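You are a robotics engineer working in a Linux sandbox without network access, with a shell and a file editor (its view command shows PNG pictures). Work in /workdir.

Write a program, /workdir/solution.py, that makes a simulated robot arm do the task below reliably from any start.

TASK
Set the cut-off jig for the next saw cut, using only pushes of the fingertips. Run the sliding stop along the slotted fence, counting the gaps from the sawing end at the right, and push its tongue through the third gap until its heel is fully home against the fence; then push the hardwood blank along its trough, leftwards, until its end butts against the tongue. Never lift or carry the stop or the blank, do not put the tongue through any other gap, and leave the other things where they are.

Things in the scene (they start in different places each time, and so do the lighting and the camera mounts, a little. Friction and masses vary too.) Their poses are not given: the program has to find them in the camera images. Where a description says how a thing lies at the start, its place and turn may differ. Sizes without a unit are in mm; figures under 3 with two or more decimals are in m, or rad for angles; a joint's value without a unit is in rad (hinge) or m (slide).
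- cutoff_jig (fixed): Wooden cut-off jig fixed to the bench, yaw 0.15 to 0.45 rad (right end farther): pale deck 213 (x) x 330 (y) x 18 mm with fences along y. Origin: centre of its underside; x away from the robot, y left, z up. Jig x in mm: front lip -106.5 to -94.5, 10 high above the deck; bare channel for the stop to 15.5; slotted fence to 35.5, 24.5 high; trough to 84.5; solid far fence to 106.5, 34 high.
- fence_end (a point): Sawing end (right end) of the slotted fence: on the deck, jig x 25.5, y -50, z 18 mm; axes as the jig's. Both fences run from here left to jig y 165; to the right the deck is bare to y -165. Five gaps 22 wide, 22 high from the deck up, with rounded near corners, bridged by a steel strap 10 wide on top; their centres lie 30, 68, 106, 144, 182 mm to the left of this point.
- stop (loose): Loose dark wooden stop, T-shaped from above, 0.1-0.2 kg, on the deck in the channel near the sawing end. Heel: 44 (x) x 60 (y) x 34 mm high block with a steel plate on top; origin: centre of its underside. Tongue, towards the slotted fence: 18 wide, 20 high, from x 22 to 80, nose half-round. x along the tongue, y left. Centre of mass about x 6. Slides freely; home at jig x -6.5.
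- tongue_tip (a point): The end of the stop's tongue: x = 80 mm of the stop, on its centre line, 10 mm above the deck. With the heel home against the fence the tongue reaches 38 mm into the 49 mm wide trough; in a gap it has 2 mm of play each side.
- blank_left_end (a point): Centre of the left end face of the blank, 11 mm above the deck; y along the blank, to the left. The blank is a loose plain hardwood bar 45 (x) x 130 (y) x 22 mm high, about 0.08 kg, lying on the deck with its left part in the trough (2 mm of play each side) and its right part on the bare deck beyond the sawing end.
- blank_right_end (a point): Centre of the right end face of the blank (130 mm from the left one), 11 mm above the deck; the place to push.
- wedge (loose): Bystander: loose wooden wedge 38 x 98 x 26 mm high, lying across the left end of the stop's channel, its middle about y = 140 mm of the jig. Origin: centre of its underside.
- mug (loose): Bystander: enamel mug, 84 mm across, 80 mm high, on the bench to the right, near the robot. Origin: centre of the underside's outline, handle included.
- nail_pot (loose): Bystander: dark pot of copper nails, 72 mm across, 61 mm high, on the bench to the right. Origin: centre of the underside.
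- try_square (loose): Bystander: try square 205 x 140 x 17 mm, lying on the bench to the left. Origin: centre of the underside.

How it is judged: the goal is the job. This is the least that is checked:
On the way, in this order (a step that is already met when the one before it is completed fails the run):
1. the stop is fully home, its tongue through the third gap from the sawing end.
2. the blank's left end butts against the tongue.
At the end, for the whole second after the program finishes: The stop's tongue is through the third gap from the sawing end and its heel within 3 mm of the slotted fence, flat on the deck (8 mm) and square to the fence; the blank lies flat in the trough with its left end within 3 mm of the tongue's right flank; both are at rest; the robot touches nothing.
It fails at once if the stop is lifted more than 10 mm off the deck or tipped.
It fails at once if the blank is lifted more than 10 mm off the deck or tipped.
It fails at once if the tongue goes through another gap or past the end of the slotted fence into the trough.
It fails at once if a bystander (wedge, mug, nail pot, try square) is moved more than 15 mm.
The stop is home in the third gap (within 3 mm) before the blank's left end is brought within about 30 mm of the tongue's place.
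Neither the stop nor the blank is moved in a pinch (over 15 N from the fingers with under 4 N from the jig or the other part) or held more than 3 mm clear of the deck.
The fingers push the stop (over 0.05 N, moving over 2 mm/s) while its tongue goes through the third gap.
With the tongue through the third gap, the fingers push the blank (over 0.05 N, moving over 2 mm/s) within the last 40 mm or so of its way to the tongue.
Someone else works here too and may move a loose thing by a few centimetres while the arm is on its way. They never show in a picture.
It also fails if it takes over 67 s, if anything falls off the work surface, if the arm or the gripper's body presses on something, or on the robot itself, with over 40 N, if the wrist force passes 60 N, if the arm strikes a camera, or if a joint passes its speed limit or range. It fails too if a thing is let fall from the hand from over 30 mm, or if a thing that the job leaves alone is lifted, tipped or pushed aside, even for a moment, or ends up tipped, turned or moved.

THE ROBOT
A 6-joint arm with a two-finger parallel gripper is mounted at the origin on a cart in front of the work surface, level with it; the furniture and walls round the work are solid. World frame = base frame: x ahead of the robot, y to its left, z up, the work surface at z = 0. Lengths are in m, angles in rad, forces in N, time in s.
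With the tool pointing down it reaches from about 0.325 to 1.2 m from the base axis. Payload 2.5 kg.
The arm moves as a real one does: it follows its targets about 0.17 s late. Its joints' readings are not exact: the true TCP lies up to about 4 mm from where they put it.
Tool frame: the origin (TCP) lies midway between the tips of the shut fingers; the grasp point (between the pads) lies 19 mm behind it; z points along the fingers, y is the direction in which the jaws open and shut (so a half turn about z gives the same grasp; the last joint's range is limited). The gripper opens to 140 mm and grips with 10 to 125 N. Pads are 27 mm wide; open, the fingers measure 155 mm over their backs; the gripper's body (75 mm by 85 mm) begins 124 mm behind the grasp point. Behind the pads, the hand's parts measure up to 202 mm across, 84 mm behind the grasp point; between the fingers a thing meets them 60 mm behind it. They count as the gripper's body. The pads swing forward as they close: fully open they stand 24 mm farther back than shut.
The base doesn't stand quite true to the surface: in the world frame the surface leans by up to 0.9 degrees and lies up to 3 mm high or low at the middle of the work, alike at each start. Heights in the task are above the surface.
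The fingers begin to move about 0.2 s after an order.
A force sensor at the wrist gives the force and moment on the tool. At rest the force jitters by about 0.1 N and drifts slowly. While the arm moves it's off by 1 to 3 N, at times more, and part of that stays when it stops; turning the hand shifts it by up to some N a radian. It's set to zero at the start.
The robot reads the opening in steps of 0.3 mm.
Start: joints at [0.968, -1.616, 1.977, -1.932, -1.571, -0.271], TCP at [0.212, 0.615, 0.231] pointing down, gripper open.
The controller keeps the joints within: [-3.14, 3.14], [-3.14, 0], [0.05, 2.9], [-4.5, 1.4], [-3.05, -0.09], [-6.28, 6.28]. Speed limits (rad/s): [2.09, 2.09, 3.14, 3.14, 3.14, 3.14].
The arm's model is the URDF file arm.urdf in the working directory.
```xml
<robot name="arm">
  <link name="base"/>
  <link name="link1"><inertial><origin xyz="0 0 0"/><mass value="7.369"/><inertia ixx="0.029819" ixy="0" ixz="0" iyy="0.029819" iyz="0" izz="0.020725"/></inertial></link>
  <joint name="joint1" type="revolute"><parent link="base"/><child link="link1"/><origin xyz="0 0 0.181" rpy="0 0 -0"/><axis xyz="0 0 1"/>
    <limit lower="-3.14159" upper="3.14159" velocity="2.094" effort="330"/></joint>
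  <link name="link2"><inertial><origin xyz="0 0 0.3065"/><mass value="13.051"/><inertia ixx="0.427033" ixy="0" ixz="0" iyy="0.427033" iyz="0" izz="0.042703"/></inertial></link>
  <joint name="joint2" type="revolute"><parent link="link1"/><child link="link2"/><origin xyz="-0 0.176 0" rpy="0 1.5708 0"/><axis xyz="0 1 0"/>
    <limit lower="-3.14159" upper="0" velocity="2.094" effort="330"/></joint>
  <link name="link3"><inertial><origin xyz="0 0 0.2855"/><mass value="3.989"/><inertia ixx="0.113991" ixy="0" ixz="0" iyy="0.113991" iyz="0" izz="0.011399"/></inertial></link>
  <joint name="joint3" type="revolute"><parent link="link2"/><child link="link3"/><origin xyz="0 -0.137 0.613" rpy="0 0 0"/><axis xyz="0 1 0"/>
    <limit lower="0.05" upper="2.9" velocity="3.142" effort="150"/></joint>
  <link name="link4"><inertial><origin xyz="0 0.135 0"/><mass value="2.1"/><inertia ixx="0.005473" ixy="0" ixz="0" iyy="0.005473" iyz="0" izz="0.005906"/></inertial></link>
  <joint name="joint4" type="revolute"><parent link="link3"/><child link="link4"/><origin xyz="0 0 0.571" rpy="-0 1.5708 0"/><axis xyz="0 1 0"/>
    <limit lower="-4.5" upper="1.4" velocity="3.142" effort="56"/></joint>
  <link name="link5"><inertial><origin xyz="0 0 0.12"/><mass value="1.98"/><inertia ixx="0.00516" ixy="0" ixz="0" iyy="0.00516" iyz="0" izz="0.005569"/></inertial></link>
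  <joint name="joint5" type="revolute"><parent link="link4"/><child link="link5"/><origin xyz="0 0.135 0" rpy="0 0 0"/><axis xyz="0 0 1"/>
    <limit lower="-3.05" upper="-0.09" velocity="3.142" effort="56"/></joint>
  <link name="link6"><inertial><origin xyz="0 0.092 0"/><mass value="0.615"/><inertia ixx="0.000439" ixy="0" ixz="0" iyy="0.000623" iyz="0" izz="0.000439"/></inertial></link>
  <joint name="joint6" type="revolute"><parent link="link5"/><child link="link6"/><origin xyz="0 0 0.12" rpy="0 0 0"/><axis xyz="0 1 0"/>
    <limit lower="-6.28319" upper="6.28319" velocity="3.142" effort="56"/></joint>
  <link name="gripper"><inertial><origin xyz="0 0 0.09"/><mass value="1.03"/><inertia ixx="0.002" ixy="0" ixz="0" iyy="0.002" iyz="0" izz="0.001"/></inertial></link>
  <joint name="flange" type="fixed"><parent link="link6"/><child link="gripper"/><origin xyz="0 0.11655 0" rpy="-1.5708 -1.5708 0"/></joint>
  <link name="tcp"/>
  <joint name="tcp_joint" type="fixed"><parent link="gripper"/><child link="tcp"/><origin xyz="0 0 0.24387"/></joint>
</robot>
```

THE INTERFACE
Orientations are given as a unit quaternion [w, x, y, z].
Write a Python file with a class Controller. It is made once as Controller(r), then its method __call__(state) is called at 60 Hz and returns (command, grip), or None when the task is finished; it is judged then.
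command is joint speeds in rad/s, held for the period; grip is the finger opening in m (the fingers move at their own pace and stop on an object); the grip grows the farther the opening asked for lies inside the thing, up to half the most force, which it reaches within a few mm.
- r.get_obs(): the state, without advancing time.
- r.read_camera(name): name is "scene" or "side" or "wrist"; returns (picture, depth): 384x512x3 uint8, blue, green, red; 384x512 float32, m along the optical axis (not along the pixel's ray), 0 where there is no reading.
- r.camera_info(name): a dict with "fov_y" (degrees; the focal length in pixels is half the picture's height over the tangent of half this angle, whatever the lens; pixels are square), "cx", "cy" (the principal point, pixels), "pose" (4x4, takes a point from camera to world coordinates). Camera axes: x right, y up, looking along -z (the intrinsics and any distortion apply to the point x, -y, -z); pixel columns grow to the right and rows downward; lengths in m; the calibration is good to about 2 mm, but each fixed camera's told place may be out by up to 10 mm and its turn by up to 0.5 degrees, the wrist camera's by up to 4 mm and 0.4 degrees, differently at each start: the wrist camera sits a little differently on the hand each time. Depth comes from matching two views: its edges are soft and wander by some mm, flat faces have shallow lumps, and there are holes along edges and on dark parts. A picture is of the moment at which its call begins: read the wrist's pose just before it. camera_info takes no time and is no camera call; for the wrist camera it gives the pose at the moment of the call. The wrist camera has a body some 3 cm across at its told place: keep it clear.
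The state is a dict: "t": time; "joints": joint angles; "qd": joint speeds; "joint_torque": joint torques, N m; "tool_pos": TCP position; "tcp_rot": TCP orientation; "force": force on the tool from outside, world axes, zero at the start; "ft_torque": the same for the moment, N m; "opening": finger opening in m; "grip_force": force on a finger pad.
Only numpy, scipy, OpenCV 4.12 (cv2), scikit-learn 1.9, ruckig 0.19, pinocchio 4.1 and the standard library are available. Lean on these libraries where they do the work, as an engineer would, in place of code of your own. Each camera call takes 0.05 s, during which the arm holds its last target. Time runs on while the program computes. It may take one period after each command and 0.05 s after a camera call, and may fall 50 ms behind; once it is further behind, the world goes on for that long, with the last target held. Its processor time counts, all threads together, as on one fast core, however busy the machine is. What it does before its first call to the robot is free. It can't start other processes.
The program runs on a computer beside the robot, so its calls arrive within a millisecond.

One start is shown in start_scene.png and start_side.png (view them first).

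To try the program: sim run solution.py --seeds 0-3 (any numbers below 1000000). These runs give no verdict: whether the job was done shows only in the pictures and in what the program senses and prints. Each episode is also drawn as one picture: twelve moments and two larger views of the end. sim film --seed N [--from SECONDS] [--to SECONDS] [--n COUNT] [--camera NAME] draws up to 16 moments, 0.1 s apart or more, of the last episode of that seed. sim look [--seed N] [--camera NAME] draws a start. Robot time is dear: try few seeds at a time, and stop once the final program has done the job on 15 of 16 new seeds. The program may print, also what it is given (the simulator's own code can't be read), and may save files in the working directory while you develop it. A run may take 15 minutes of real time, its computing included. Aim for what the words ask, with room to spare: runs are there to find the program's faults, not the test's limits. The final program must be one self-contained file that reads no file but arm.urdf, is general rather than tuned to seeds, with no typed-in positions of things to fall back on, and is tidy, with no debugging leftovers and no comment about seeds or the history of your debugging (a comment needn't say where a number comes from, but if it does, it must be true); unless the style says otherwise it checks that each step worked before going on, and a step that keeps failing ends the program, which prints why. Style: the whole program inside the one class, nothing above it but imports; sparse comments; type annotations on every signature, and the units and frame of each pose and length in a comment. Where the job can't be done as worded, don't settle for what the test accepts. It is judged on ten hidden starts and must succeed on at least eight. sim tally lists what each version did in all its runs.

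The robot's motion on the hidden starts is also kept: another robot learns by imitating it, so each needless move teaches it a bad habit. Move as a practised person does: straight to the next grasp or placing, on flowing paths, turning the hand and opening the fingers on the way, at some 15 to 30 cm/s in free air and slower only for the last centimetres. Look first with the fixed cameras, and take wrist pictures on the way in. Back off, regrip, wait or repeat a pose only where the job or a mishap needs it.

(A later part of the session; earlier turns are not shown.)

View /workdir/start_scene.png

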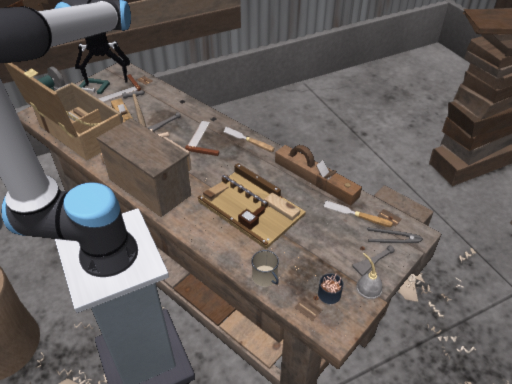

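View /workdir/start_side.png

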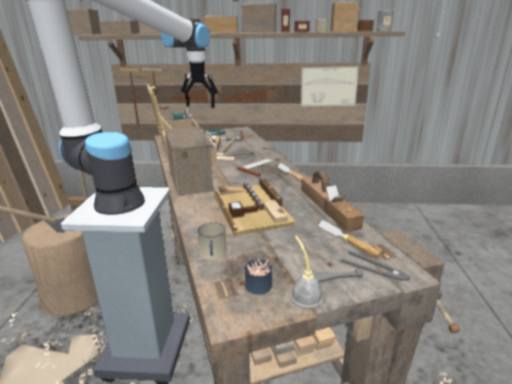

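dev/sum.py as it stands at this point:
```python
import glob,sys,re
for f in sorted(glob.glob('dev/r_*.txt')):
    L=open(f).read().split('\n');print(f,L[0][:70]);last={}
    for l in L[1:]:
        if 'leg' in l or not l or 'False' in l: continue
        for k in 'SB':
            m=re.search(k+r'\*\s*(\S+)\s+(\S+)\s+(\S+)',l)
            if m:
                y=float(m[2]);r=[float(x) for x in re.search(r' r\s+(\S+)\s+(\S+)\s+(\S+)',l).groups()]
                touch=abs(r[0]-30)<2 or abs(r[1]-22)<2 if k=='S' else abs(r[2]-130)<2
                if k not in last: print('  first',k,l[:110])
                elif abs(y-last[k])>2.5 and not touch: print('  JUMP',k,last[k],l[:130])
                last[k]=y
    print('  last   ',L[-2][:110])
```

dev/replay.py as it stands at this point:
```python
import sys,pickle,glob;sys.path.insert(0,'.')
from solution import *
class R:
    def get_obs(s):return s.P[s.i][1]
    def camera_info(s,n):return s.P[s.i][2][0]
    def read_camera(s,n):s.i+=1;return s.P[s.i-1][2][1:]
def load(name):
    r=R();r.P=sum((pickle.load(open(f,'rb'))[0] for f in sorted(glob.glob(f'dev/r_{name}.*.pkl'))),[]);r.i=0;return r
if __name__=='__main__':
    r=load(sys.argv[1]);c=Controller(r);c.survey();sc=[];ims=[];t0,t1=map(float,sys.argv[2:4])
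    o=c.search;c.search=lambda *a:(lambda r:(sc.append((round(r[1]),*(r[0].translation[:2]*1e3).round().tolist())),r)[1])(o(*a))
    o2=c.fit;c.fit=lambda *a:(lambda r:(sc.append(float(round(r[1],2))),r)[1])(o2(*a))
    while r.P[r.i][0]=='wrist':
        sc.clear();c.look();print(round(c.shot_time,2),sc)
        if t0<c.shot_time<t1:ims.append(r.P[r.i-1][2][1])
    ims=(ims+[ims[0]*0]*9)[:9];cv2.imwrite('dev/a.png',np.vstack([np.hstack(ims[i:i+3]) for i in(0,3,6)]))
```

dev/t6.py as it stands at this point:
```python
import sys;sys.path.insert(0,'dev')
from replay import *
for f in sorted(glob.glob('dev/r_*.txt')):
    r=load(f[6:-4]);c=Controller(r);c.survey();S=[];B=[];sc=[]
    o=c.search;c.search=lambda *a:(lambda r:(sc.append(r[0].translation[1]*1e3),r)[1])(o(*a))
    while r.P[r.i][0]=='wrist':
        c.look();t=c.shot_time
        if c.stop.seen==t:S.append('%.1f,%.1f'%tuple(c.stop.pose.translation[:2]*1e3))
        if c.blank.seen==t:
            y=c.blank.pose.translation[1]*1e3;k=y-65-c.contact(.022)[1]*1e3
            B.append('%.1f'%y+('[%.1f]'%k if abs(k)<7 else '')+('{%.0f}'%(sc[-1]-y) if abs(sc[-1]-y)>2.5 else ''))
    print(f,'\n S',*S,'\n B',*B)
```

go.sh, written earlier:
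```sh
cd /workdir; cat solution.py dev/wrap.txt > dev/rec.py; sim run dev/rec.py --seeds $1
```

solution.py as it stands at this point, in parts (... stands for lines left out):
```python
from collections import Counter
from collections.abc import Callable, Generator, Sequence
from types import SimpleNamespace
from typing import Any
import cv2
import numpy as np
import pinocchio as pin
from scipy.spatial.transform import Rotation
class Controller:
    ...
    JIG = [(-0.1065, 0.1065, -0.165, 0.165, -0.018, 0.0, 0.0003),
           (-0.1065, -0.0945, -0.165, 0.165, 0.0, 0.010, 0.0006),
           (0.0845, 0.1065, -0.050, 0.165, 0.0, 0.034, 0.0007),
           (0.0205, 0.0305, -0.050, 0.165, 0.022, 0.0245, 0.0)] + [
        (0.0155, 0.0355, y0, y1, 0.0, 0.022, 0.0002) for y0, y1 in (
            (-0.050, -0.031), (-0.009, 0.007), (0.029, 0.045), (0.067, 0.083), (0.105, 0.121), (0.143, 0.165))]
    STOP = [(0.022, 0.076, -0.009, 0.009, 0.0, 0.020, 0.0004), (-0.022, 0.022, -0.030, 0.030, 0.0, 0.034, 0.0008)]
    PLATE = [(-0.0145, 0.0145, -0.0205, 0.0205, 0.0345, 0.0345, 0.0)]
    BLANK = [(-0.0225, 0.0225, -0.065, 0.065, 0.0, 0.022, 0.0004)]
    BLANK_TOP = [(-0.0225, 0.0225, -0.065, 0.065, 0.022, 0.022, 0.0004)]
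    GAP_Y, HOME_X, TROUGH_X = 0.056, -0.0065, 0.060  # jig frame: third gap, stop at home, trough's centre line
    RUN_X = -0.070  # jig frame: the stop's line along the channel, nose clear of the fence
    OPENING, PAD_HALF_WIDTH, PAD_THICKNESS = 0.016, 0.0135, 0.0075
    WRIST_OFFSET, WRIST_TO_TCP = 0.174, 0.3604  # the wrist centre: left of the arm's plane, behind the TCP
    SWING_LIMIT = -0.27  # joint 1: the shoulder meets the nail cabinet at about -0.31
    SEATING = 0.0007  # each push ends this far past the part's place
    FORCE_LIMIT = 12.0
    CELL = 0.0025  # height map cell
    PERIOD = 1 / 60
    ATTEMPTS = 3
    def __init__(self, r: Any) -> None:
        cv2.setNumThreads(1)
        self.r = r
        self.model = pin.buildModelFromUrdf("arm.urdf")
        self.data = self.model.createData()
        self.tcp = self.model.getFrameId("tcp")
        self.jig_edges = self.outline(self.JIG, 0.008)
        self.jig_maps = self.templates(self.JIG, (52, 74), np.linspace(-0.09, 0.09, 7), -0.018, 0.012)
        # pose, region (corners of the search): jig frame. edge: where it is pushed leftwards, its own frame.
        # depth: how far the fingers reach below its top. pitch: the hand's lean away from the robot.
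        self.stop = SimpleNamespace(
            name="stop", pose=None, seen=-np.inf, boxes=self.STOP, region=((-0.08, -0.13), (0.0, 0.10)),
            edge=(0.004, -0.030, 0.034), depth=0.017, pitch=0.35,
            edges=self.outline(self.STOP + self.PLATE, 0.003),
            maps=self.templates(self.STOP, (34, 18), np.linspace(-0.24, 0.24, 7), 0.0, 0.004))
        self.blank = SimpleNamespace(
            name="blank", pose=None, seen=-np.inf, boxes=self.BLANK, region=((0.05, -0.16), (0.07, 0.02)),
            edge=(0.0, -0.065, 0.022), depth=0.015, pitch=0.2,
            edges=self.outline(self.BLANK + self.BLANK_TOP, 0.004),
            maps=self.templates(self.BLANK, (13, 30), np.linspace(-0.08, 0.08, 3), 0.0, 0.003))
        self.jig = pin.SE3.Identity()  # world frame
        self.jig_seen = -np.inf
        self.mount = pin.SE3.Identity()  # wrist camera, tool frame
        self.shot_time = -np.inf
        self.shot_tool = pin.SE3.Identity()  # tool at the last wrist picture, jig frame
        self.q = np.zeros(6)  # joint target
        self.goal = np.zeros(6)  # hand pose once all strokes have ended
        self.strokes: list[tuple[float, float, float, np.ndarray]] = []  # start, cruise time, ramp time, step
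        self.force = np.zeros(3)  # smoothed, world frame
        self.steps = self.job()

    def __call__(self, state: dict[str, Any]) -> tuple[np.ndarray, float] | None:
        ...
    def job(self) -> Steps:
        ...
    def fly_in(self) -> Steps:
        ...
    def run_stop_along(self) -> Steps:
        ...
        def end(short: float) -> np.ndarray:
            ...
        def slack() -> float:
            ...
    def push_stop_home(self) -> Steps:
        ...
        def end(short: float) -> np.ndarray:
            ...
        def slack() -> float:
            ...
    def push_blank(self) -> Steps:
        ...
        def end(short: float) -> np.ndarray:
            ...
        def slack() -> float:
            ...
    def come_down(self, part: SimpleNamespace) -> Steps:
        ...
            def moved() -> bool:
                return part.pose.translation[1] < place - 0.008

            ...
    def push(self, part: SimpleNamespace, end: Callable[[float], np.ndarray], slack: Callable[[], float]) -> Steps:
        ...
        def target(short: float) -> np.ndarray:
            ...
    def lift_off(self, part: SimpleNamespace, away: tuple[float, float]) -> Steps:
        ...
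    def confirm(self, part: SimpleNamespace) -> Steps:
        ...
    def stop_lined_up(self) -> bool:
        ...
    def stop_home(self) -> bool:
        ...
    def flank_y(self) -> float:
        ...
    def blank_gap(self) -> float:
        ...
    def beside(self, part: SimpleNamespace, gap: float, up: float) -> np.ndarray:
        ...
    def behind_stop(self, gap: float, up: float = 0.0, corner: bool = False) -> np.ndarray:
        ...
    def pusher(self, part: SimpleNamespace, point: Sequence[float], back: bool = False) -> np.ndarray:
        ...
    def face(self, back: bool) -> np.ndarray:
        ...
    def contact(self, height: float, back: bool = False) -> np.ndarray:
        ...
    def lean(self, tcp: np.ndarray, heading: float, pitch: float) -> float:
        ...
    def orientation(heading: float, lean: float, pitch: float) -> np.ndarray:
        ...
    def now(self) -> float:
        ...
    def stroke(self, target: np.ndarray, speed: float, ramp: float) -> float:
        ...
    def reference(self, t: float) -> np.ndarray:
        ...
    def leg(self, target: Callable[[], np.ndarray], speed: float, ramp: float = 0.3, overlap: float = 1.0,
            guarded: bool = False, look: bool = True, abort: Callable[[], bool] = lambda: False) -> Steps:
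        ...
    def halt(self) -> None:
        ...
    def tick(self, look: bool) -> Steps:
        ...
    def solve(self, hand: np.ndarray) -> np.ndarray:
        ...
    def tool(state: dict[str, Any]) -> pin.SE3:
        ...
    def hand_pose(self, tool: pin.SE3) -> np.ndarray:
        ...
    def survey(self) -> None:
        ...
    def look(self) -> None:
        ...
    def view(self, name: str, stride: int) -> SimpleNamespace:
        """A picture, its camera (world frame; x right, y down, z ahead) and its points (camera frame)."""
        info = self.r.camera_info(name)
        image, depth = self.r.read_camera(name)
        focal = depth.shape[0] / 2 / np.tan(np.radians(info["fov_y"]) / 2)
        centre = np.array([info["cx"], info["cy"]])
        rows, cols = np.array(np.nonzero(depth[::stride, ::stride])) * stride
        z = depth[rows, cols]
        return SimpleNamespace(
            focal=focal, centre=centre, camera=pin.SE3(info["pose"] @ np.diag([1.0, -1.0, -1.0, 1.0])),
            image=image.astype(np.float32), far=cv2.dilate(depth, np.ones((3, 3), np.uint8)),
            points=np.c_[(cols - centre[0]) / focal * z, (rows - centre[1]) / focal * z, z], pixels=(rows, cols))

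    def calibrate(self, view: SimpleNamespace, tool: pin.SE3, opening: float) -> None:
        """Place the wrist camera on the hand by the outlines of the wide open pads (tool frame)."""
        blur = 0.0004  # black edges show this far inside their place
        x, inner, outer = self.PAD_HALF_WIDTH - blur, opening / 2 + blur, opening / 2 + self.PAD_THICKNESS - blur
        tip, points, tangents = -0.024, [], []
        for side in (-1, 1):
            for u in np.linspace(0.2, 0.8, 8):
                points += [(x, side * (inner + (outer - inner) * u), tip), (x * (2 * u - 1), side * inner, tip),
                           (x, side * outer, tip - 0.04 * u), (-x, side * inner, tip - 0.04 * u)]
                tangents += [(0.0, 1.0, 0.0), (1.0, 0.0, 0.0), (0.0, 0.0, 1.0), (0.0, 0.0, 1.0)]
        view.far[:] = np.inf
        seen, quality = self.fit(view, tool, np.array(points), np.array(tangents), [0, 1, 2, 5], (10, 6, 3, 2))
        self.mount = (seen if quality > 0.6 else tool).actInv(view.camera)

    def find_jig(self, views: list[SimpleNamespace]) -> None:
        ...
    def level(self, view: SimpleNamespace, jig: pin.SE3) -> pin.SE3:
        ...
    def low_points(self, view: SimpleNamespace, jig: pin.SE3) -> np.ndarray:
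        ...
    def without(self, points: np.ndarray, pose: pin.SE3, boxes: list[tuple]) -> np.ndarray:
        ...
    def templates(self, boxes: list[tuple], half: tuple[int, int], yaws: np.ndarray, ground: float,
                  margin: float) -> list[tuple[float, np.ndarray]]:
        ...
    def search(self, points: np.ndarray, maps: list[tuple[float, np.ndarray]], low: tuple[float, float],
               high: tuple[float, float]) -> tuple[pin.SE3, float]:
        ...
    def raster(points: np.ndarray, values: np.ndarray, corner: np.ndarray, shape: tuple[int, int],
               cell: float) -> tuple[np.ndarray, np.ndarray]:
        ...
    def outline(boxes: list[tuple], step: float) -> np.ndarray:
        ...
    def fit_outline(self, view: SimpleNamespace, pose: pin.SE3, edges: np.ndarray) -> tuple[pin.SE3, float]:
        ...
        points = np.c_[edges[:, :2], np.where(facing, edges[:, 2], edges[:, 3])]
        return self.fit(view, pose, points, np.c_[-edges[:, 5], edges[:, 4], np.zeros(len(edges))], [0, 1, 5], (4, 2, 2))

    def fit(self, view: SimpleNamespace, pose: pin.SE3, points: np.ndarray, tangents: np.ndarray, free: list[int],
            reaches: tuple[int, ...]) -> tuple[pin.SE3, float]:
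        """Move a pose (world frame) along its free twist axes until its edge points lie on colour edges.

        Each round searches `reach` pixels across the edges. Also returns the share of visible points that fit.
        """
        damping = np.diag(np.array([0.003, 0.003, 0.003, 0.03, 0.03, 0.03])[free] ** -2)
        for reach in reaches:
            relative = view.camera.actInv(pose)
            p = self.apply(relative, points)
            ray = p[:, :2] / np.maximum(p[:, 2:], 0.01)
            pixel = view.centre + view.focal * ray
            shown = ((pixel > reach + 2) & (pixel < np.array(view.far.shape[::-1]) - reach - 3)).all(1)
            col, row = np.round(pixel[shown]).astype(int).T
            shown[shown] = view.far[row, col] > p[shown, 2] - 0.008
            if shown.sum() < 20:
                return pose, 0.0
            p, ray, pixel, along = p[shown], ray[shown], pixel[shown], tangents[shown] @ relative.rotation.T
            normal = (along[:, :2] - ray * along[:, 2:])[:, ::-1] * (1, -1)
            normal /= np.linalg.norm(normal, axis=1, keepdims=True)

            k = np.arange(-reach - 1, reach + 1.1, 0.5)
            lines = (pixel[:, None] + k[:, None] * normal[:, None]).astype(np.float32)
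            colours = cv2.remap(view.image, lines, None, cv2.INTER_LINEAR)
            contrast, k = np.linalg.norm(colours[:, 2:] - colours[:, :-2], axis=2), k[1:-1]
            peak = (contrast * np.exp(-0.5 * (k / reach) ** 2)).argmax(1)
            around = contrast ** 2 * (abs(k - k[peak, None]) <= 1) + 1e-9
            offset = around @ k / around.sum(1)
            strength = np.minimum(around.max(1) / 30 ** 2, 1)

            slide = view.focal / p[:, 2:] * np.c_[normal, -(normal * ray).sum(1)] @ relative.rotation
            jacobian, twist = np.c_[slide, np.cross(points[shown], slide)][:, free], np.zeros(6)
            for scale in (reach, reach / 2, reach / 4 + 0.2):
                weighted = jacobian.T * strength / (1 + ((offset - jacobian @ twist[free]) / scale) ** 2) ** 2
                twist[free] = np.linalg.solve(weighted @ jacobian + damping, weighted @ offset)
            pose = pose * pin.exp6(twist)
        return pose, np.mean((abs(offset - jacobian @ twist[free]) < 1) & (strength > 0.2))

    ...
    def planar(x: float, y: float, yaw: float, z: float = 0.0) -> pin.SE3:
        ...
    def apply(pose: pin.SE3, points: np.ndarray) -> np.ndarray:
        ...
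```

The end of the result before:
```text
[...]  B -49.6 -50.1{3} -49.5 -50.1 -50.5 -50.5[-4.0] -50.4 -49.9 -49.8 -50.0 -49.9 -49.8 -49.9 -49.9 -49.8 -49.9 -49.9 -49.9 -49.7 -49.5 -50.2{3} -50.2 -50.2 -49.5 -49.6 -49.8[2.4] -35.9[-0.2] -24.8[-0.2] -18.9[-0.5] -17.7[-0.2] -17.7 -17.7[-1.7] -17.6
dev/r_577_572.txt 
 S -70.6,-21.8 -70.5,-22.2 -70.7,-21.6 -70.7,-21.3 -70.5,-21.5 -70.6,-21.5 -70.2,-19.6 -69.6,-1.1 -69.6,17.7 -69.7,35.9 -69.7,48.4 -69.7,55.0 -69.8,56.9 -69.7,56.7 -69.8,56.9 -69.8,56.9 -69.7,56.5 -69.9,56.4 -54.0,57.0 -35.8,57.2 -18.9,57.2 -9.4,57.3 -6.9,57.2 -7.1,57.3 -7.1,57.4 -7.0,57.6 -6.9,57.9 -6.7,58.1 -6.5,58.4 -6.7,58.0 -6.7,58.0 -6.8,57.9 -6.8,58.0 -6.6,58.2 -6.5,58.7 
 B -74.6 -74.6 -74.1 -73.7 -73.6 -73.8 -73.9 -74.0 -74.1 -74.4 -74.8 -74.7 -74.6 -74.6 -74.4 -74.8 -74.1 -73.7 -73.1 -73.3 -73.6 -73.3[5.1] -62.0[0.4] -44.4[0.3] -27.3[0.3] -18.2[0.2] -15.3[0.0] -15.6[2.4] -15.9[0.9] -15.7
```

```bash
cd /workdir; sed -i 's/< place - 0.008/< place - 0.009/' solution.py; rm dev/r_*; (sh dev/go.sh 0; sh dev/go.sh 6; sh dev/go.sh 9-14) | grep -v -e drawn -e printed; python3 dev/sum.py
```

```text
seed 0: ran (13.43 s)
  peaks (forces smoothed over 0.04 s; joint_speed as a share of its limit): {'wrist_N': 2.68, 'joint_speed': 0.23}
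    Done: heel -0.1 mm from the fence, blank -0.5 mm from the tongue, as seen by the wrist camera
    502_437 legs 16 failed 0 minq1 -0.27
1 run
seed 6: ran (14.38 s)
  peaks (forces smoothed over 0.04 s; joint_speed as a share of its limit): {'wrist_N': 6.51, 'joint_speed': 0.26}
    Done: heel -0.2 mm from the fence, blank -0.5 mm from the tongue, as seen by the wrist camera
    507_437 legs 16 failed 0 minq1 -0.27
1 run
seed 9: ran (13.82 s, 0.05 s of it while the program computed)
  peaks (forces smoothed over 0.04 s; joint_speed as a share of its limit): {'wrist_N': 5.13, 'joint_speed': 0.24}
    Done: heel -0.2 mm from the fence, blank 0.1 mm from the tongue, as seen by the wrist camera
    522_472 legs 16 failed 0 minq1 -0.27
seed 10: ran (14.13 s)
  peaks (forces smoothed over 0.04 s; joint_speed as a share of its limit): {'wrist_N': 3.73, 'joint_speed': 0.25}
    Done: heel -0.2 mm from the fence, blank -0.3 mm from the tongue, as seen by the wrist camera
    582_407 legs 16 failed 0 minq1 -0.27
seed 11: ran (13.71 s, 0.06 s of it while the program computed)
  peaks (forces smoothed over 0.04 s; joint_speed as a share of its limit): {'wrist_N': 5.32, 'joint_speed': 0.25}
    Done: heel -0.1 mm from the fence, blank -1.2 mm from the tongue, as seen by the wrist camera
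    517_507 legs 16 failed 0 minq1 -0.27
seed 12: ran (14.23 s, 0.05 s of it while the program computed)
  peaks (forces smoothed over 0.04 s; joint_speed as a share of its limit): {'wrist_N': 1.71, 'joint_speed': 0.22}
    Done: heel 0.1 mm from the fence, blank -0.9 mm from the tongue, as seen by the wrist camera
    602_397 legs 16 failed 0 minq1 -0.27
seed 13: ran (12.93 s)
  peaks (forces smoothed over 0.04 s; joint_speed as a share of its limit): {'wrist_N': 2.12, 'joint_speed': 0.25}
    Done: heel -0.0 mm from the fence, blank -0.1 mm from the tongue, as seen by the wrist camera
    567_557 legs 16 failed 0 minq1 -0.252
seed 14: ran (13.83 s)
  peaks (forces smoothed over 0.04 s; joint_speed as a share of its limit): {'wrist_N': 1.91, 'joint_speed': 0.25}
    Done: heel -0.1 mm from the fence, blank -0.0 mm from the tongue, as seen by the wrist camera
    507_452 legs 16 failed 0 minq1 -0.27
6 run
dev/r_502_437.txt 0.15 survey  502.5  -62.5  150 |  -70.0  -13.0    0 |   60.0  -43.0   
  first S  2.92 J* 504.3  -73.5  149 20.5 S* -68.8  -19.4   21 B*  60.3  -52.5  -10 tcp  -19  109 182 r -89.1 -19.2 -52.
  first B  2.92 J* 504.3  -73.5  149 20.5 S* -68.8  -19.4   21 B*  60.3  -52.5  -10 tcp  -19  109 182 r -89.1 -19.2 -52.
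  last    11.93 J* 504.8  -72.3  148 19.7 S*  -6.4   57.0   -5 B*  60.9  -16.8  -12 tcp   58  -67  75 r 125.5 -71.8 121.
dev/r_507_437.txt 0.15 survey  507.5  -62.5  225 |  -70.0  -31.0    0 |   60.0  -88.0   
  first B  2.92 J* 504.1  -82.0  257 18.3 S  -70.0  -31.0    0 B*  60.8  -89.9    7 tcp  -10  109 183 r -91.4 -23.6 -80.
  first S  3.15 J* 504.3  -81.6  256 18.2 S* -68.9  -34.4   -6 B*  61.0  -90.2    9 tcp  -24   58 162 r -41.0 -11.9 -25.
  last    12.83 J* 503.6  -80.4  255 17.5 S*  -6.3   57.6   -1 B*  61.6  -15.9  -10 tcp   58  -72  72 r 130.1 -72.6 126.
dev/r_507_452.txt 0.15 survey  507.5  -47.5  375 |  -70.0  -43.0    0 |   60.0  -70.0   
  first B  2.87 J* 513.8  -66.9  403 19.7 S  -70.0  -43.0    0 B*  60.1  -69.0  -10 tcp  -11  111 183 r -110.5 -21.4 -66
  first S  3.10 J* 513.8  -66.7  403 19.5 S* -69.3  -38.0   19 B*  60.1  -69.0   -7 tcp  -23   58 162 r -48.9 -12.3  -9.
  last    12.30 J* 513.5  -66.0  402 19.2 S*  -6.4   57.5    0 B*  60.7  -16.5   -8 tcp   58  -72  70 r 125.3 -73.1 119.
dev/r_517_507.txt 0.15 survey  517.5    7.5  150 |  -70.0  -13.0    0 |   60.0  -58.0   
  first B  2.73 J* 526.8    2.8  161 20.4 S  -70.0  -13.0    0 B*  61.8  -66.8   13 tcp  -25  114 177 r -120.5 -21.0 -10
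  first S  2.97 J* 526.5    2.8  161 20.3 S* -69.6  -18.8  -25 B*  60.9  -66.5  -10 tcp  -37   68 154 r -81.8 -12.9 -62.
  last    12.18 J* 525.8    5.2  159 18.7 S*  -6.4   56.0    3 B*  59.7  -16.7    1 tcp   57  -65  74 r 113.7 -71.4 107.
dev/r_522_472.txt 0.15 survey  522.5  -27.5  338 |  -70.0  -16.0    0 |   60.0  -67.0   
  first B  2.82 J* 528.5  -38.4  380 18.0 S  -70.0  -16.0    0 B*  61.7  -75.6    5 tcp  -15  120 180 r -121.7 -26.1 -11
  first S  3.05 J* 528.6  -38.5  381 18.2 S* -69.2  -19.6   29 B*  59.4  -75.4  -16 tcp  -24   65 157 r -66.1 -20.2 -53.
  JUMP B -75.3 10.23 J* 527.8  -36.4  379 18.5 S   -6.4   57.0    1 B*  59.6  -82.4   -3 tcp   57 -170  25 r 207.2 -80.9 138.7 F [ 0.1  0.9 -0.7]
  last    12.27 J* 527.3  -36.7  379 18.2 S*  -6.3   57.2    4 B*  59.7  -16.7   -2 tcp   58  -66  73 r 117.1 -72.0 110.
dev/r_567_557.txt 0.15 survey  567.5   57.5  188 |  -70.0  -10.0    0 |   60.0  -46.0   
  first S  2.68 J* 570.4   55.1  228 19.1 S* -69.9  -17.3 -137 B   60.0  -46.0    0 tcp  -17  112 177 r -135.2 -31.6 -98
  first B  2.92 J* 570.2   54.8  227 19.0 S* -69.5  -17.6  -30 B*  61.0  -50.4    6 tcp  -29   68 153 r -90.7 -21.5 -57.
  last    11.48 J* 569.9   55.1  226 18.6 S*  -6.5   56.8    8 B*  60.4  -16.8   -4 tcp   58  -62  75 r 111.4 -72.0 104.
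dev/r_582_407.txt 0.15 survey  582.5  -92.5  150 |  -70.0  -55.0    0 |   60.0  -37.0   
  first B  2.93 J* 577.7 -108.3  191 18.7 S  -70.0  -55.0    0 B*  60.2  -51.9   -8 tcp    2  173 203 r -173.4 -31.4 -10
  first S  3.40 J* 578.0 -107.9  190 18.8 S* -70.0  -58.8   27 B*  60.2  -51.9   -6 tcp  -20   55 165 r -44.6 -13.3  35.
  last    12.63 J* 577.5 -107.0  189 18.3 S*  -6.3   57.7   -1 B*  60.9  -16.2  -10 tcp   58  -67  76 r 127.8 -71.4 124.
dev/r_602_397.txt 0.15 survey  602.5 -102.5  188 |  -70.0  -46.0    0 |   60.0  -43.0   
  first B  2.98 J* 602.0 -103.2  198 22.9 S  -70.0  -46.0    0 B*  60.7  -54.4    0 tcp  -10  159 200 r -155.4 -22.7 -94
  first S  3.45 J* 602.1 -103.4  199 21.8 S* -69.1  -52.3  -15 B*  60.9  -55.0    2 tcp  -26   59 165 r -58.1 -10.5  10.
  last    12.65 J* 602.6 -101.5  200 20.7 S*  -6.6   55.6  -16 B*  60.9  -18.6   -6 tcp   58  -73  71 r 128.6 -72.7 124.
```

```bash
cd /workdir; python3 dev/replay.py 522_472 9.5 10.9 | tail -14|head -7; cp dev/a.png dev/b.png; cat > dev/t7.py <<'E'
import sys;sys.path.insert(0,'dev')
from replay import *
T=[]
for f in sorted(glob.glob('dev/r_*.txt')):
    r=load(f[6:-4]);S=[p[2][1] for p in r.P if p[0]=='scene']
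    T.append(cv2.resize(np.hstack([S[0][110:320,170:370],cv2.absdiff(S[0],S[-1])[110:320,170:370]*2]),None,fx=2,fy=2))
cv2.imwrite('dev/a.png',np.vstack([np.hstack(T[i:i+2]) for i in range(0,8,2)]))
E
python3 dev/t7.py; sim tally | tail -5
```

View /workdir/dev/a.png

View /workdir/dev/b.png

```text
9.3 [0.92, (528, -8.0, 57.0), 0.94, (800, 60.0, -72.0), 0.86]
9.53 [0.91, (103, -8.0, 57.0), (1014, 60.0, -75.0), 0.66]
9.77 [0.91, (30, -28.0, 30.0), (1025, 60.0, -75.0), 0.78]
10.0 [0.95, (30, -78.0, 17.0), (924, 60.0, -78.0), 0.79]
10.23 [0.94, (30, -68.0, 25.0), (1023, 60.0, -78.0), 0.79]
10.47 [0.92, (30, -73.0, 40.0), (1047, 60.0, -72.0), 0.77]
10.68 [0.92, (30, -80.0, 57.0), (1039, 60.0, -55.0), 0.83]
version 5, dev/rec.py: 1 runs, on seeds 0; peak wrist force 2 N, highest fall 0 mm, largest shift of a thing to be left alone 0 mm
version 6, dev/rec.py: 3 runs, on seeds 1-3; peak wrist force 3 N, highest fall 0 mm, largest shift of a thing to be left alone 0 mm
version 7, dev/rec.py: 5 runs, on seeds 4-8; peak wrist force 6 N, highest fall 0 mm, largest shift of a thing to be left alone 0 mm
version 8, dev/rec.py: 8 runs, on seeds 0,6,9-14; peak wrist force 6 N, highest fall 0 mm, largest shift of a thing to be left alone 0 mm
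The program as it stands hasn't run.
```

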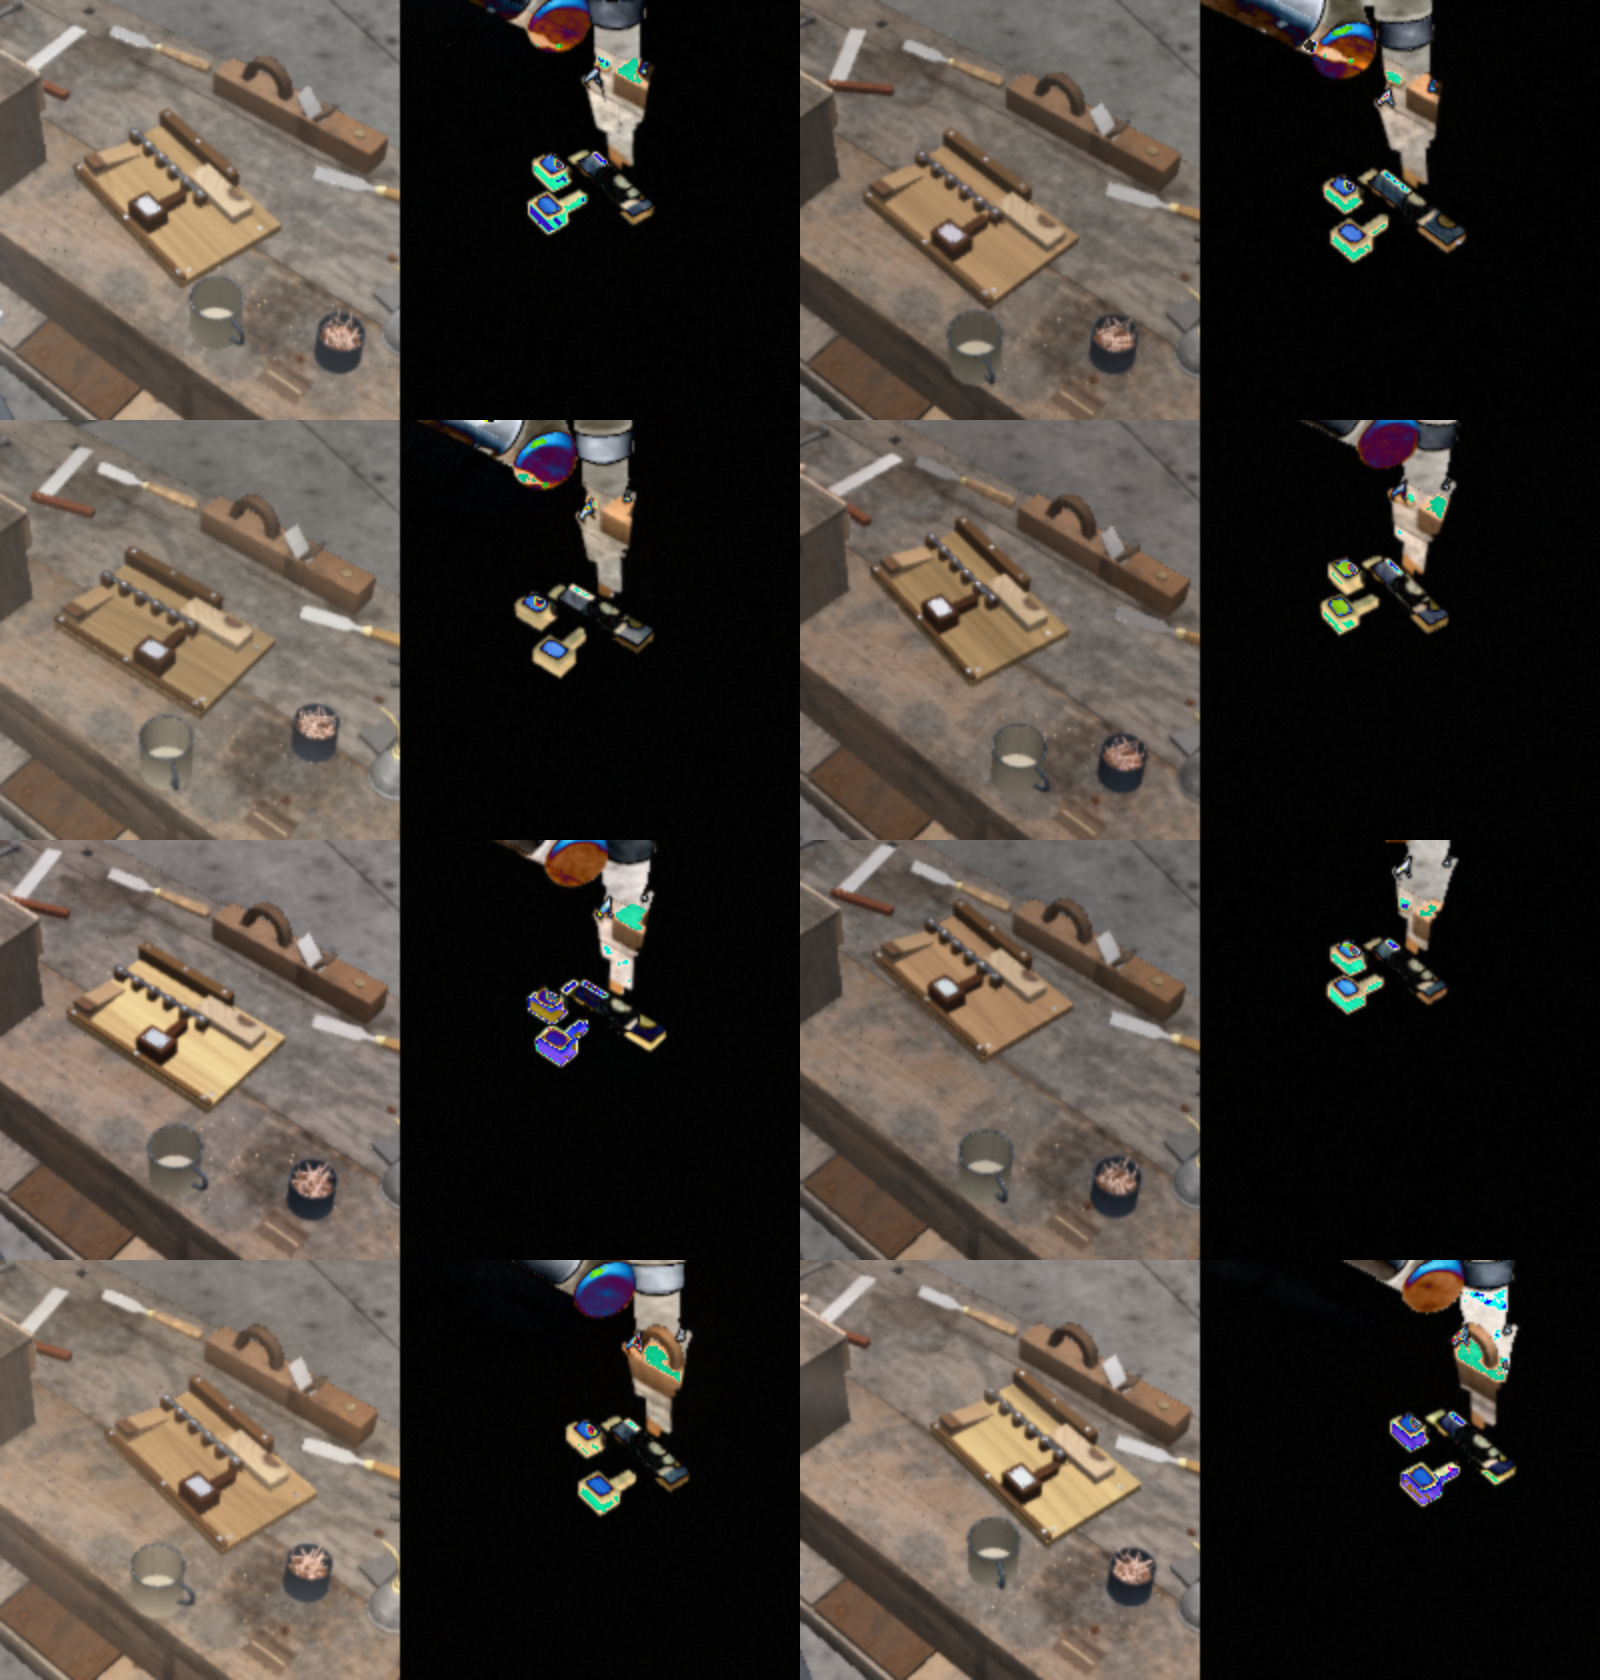

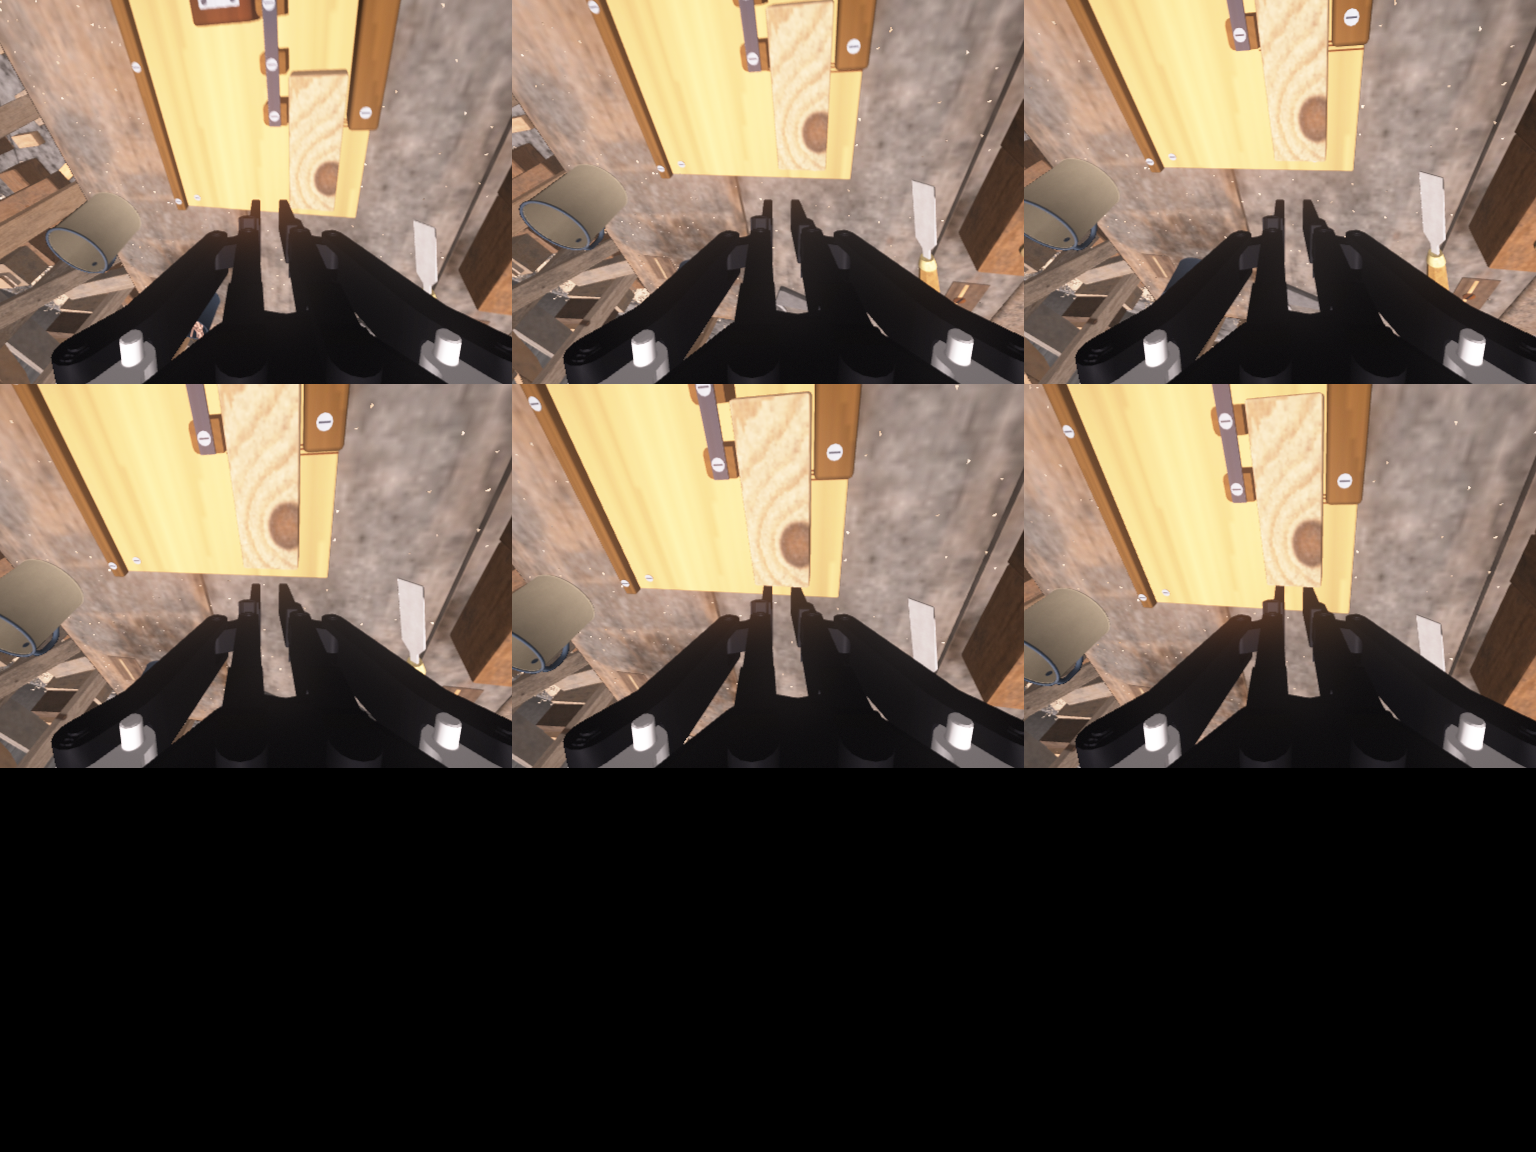

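```bash
cd /workdir; python3 - <<'E'
s=open('solution.py').read()
s=s.replace('''            image=image.astype(np.float32), far=cv2.dilate(depth, np.ones((3, 3), np.uint8)),
''','''            image=image.astype(np.float32), far=cv2.dilate(depth, None), near=cv2.erode(depth, None),
''')
s=s.replace("        view.far[:] = np.inf\n","        view.near[:], view.far[:] = 0.0, np.inf  # nothing hides the pads, and their depth is full of holes\n")
s=s.replace('''            peak = (contrast''','''            contrast *= cv2.remap(view.near, lines, None, cv2.INTER_NEAREST)[:, 1:-1] < p[:, 2:] + 0.015
            peak = (contrast''')
s=s.replace("Each round searches `reach` pixels across the edges. Also returns the share of visible points that fit.","Each round searches `reach` pixels across the edges, ignoring the background's own edges.\n        Also returns the share of visible points that fit.")
s=s.replace("region=((0.05, -0.16), (0.07, 0.02))","region=((0.045, -0.16), (0.075, 0.02))").replace("(13, 30), np.linspace(-0.08, 0.08, 3)","(15, 30), np.linspace(-0.16, 0.16, 5)")
open('solution.py','w').write(s)
E
OMP_NUM_THREADS=1 python3 dev/t6.py | grep -v '^ S'; python3 - <<'E'
import pickle,numpy as np
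log=pickle.load(open('/workdir/dev/r_507_452.0.pkl','rb'))[1]
t=np.array([l[0]['t'] for l in log]);p=np.array([l[0]['tool_pos'] for l in log])
T=np.arange(0,t[-1],.1);P=np.array([np.interp(T,t,p[:,i]) for i in range(3)]).T
v=np.linalg.norm(np.diff(P,axis=0),axis=1)*1000
for i in range(0,len(v),10):print(i//10,v[i:i+10].round())
E
```

```text
dev/r_502_437.txt 
 B -52.5 -52.4 -52.6{3} -53.1 -53.2 -53.0 -53.0 -52.9 -52.8 -53.0 -53.0{3} -52.9{3} -52.9{3} -52.9{3} -52.9{3} -53.0{3} -52.9{3} -52.6{3} -52.8{3} -52.8{3} -52.6{3} -52.6{3} -53.0{3} -52.9 -53.0 -52.8 -52.6 -53.1[4.1] -41.1[-0.2] -26.2[-0.1] -19.0[-0.1] -16.7[0.2] -16.6 -16.8 -16.8
dev/r_507_437.txt 
 B -89.9 -90.2{3} -89.7 -89.8 -89.8 -89.8 -89.5 -89.7 -89.8 -89.7 -89.7 -89.8 -90.0 -90.1{3} -90.0 -89.8 -89.8 -89.8 -89.9 -89.7 -89.7 -89.9 -89.6 -89.9{-3} -89.8{-3} -89.6[4.7] -77.2[0.2] -59.3[0.2] -41.2[0.2] -25.9[0.2] -18.8[0.3] -16.0[0.3] -16.1[6.1] -15.9 -15.9[-3.7]
dev/r_507_452.txt 
 B -69.0 -69.0 -69.3 -69.2 -69.3 -69.5 -69.4 -69.3 -69.3 -69.4 -69.4 -69.4 -69.4 -69.4 -69.4 -69.3 -69.3 -69.4 -69.3 -69.2 -69.4 -69.4 -69.3 -69.0 -69.0{-3} -69.3[6.9] -58.6[-0.0] -40.3[0.0] -26.7[-0.2] -19.6[-0.3] -16.6[-0.0] -16.6[5.6] -16.5 -16.5
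dev/r_517_507.txt 
 B -66.8{4} -66.5{4} -66.6 -66.8 -66.6 -67.0 -66.7 -66.7 -66.8 -67.0 -67.1 -66.8 -66.5 -66.6 -66.5 -66.7 -67.1 -65.7 -66.6 -67.7{3} -67.1[0.1] -66.0 -65.9 -67.3[2.9] -53.6[-0.3] -36.6[-0.3] -25.1[-0.4] -19.2[-0.3] -17.4[-0.3] -17.0[5.4] -16.5[1.3] -16.7
dev/r_522_472.txt 
 B -75.6{3} -75.5{3} -75.6{3} -75.7 -75.5 -75.5 -75.6 -75.4 -75.6 -75.6 -75.6 -75.7 -75.6 -75.6{3} -75.5{3} -75.5{3} -75.7{3} -75.6{3} -75.4{3} -75.4 -74.5 -75.2 -75.1 -72.2[0.6] -55.5[0.6] -38.7[0.6] -24.7[0.4] -18.2[0.2] -16.9[0.2] -16.6[5.6] -16.6[5.4] -16.7
dev/r_567_557.txt 
 B -50.4{3} -50.4 -50.5 -50.3 -50.4 -50.2 -50.6 -50.6 -50.6 -50.6 -50.5{3} -50.6 -50.6 -50.6{3} -50.6{3} -50.5{3} -50.4{3} -50.2{3} -50.7 -50.9 -51.1 -51.1 -50.0 -50.9[3.2] -37.9[-0.4] -25.7[-0.5] -19.0[-0.3] -16.9[-0.4] -16.9[4.2] -16.9[-2.2] -16.8
dev/r_582_407.txt 
 B -51.9 -51.7 -51.9 -51.9 -52.2 -52.2 -51.7{-3} -51.8 -52.0 -52.0 -52.1 -52.0 -52.1 -52.2 -52.1 -52.2 -52.1 -52.1 -52.1 -51.9 -52.0 -52.1 -52.2 -52.1 -52.1 -52.1 -52.2 -52.1 -51.8{-3} -51.8{-3} -52.0[4.4] -39.2[-0.0] -25.0[0.0] -18.1[-0.1] -16.2[0.2] -16.2 -16.1 -16.2[-5.9]
dev/r_602_397.txt 
 B -54.4 -54.7 -54.8 -57.6 -57.8 -57.7 -56.1 -57.7[-5.1] -57.0 -57.2 -57.0 -56.5 -56.5 -56.3 -56.2 -55.8{3} -55.8{3} -56.0{3} -56.0 -56.0 -55.5{3} -55.4{3} -55.1{3} -56.5 -57.1 -57.6[2.8] -56.0{-4} -55.9 -57.8[5.0] -45.6[-0.9] -29.4[-0.8] -21.3[-0.8] -18.9[-0.8] -18.6[5.4] -19.0 -18.6[-6.0]
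0 [ 0.  0.  0.  1.  5. 11. 17. 23. 26. 27.]
1 [28. 28. 28. 28. 28. 28. 28. 28. 28. 28.]
2 [28. 28. 28. 28. 28. 27. 30. 30. 30. 26.]
3 [23. 23. 21. 21. 19. 21. 21. 21. 20. 17.]
4 [15. 13. 10.  7.  7.  8.  8.  8.  8.  8.]
5 [8. 8. 8. 8. 8. 6. 4. 3. 2. 1.]
6 [ 0.  3.  7. 12. 13. 10.  5.  7. 11. 12.]
7 [11.  7.  6.  7.  7.  8.  8.  8.  8.  6.]
8 [ 5.  3.  2.  1.  1.  4.  9. 11.  9. 12.]
9 [17. 21. 21. 22. 22. 22. 22. 22. 22. 19.]
10 [15. 12. 12. 10.  8.  7.  7.  8.  8.  8.]
11 [ 7.  5.  4.  3.  2.  1.  1.  4. 10. 12.]
12 [12. 14. 15. 13.]
```

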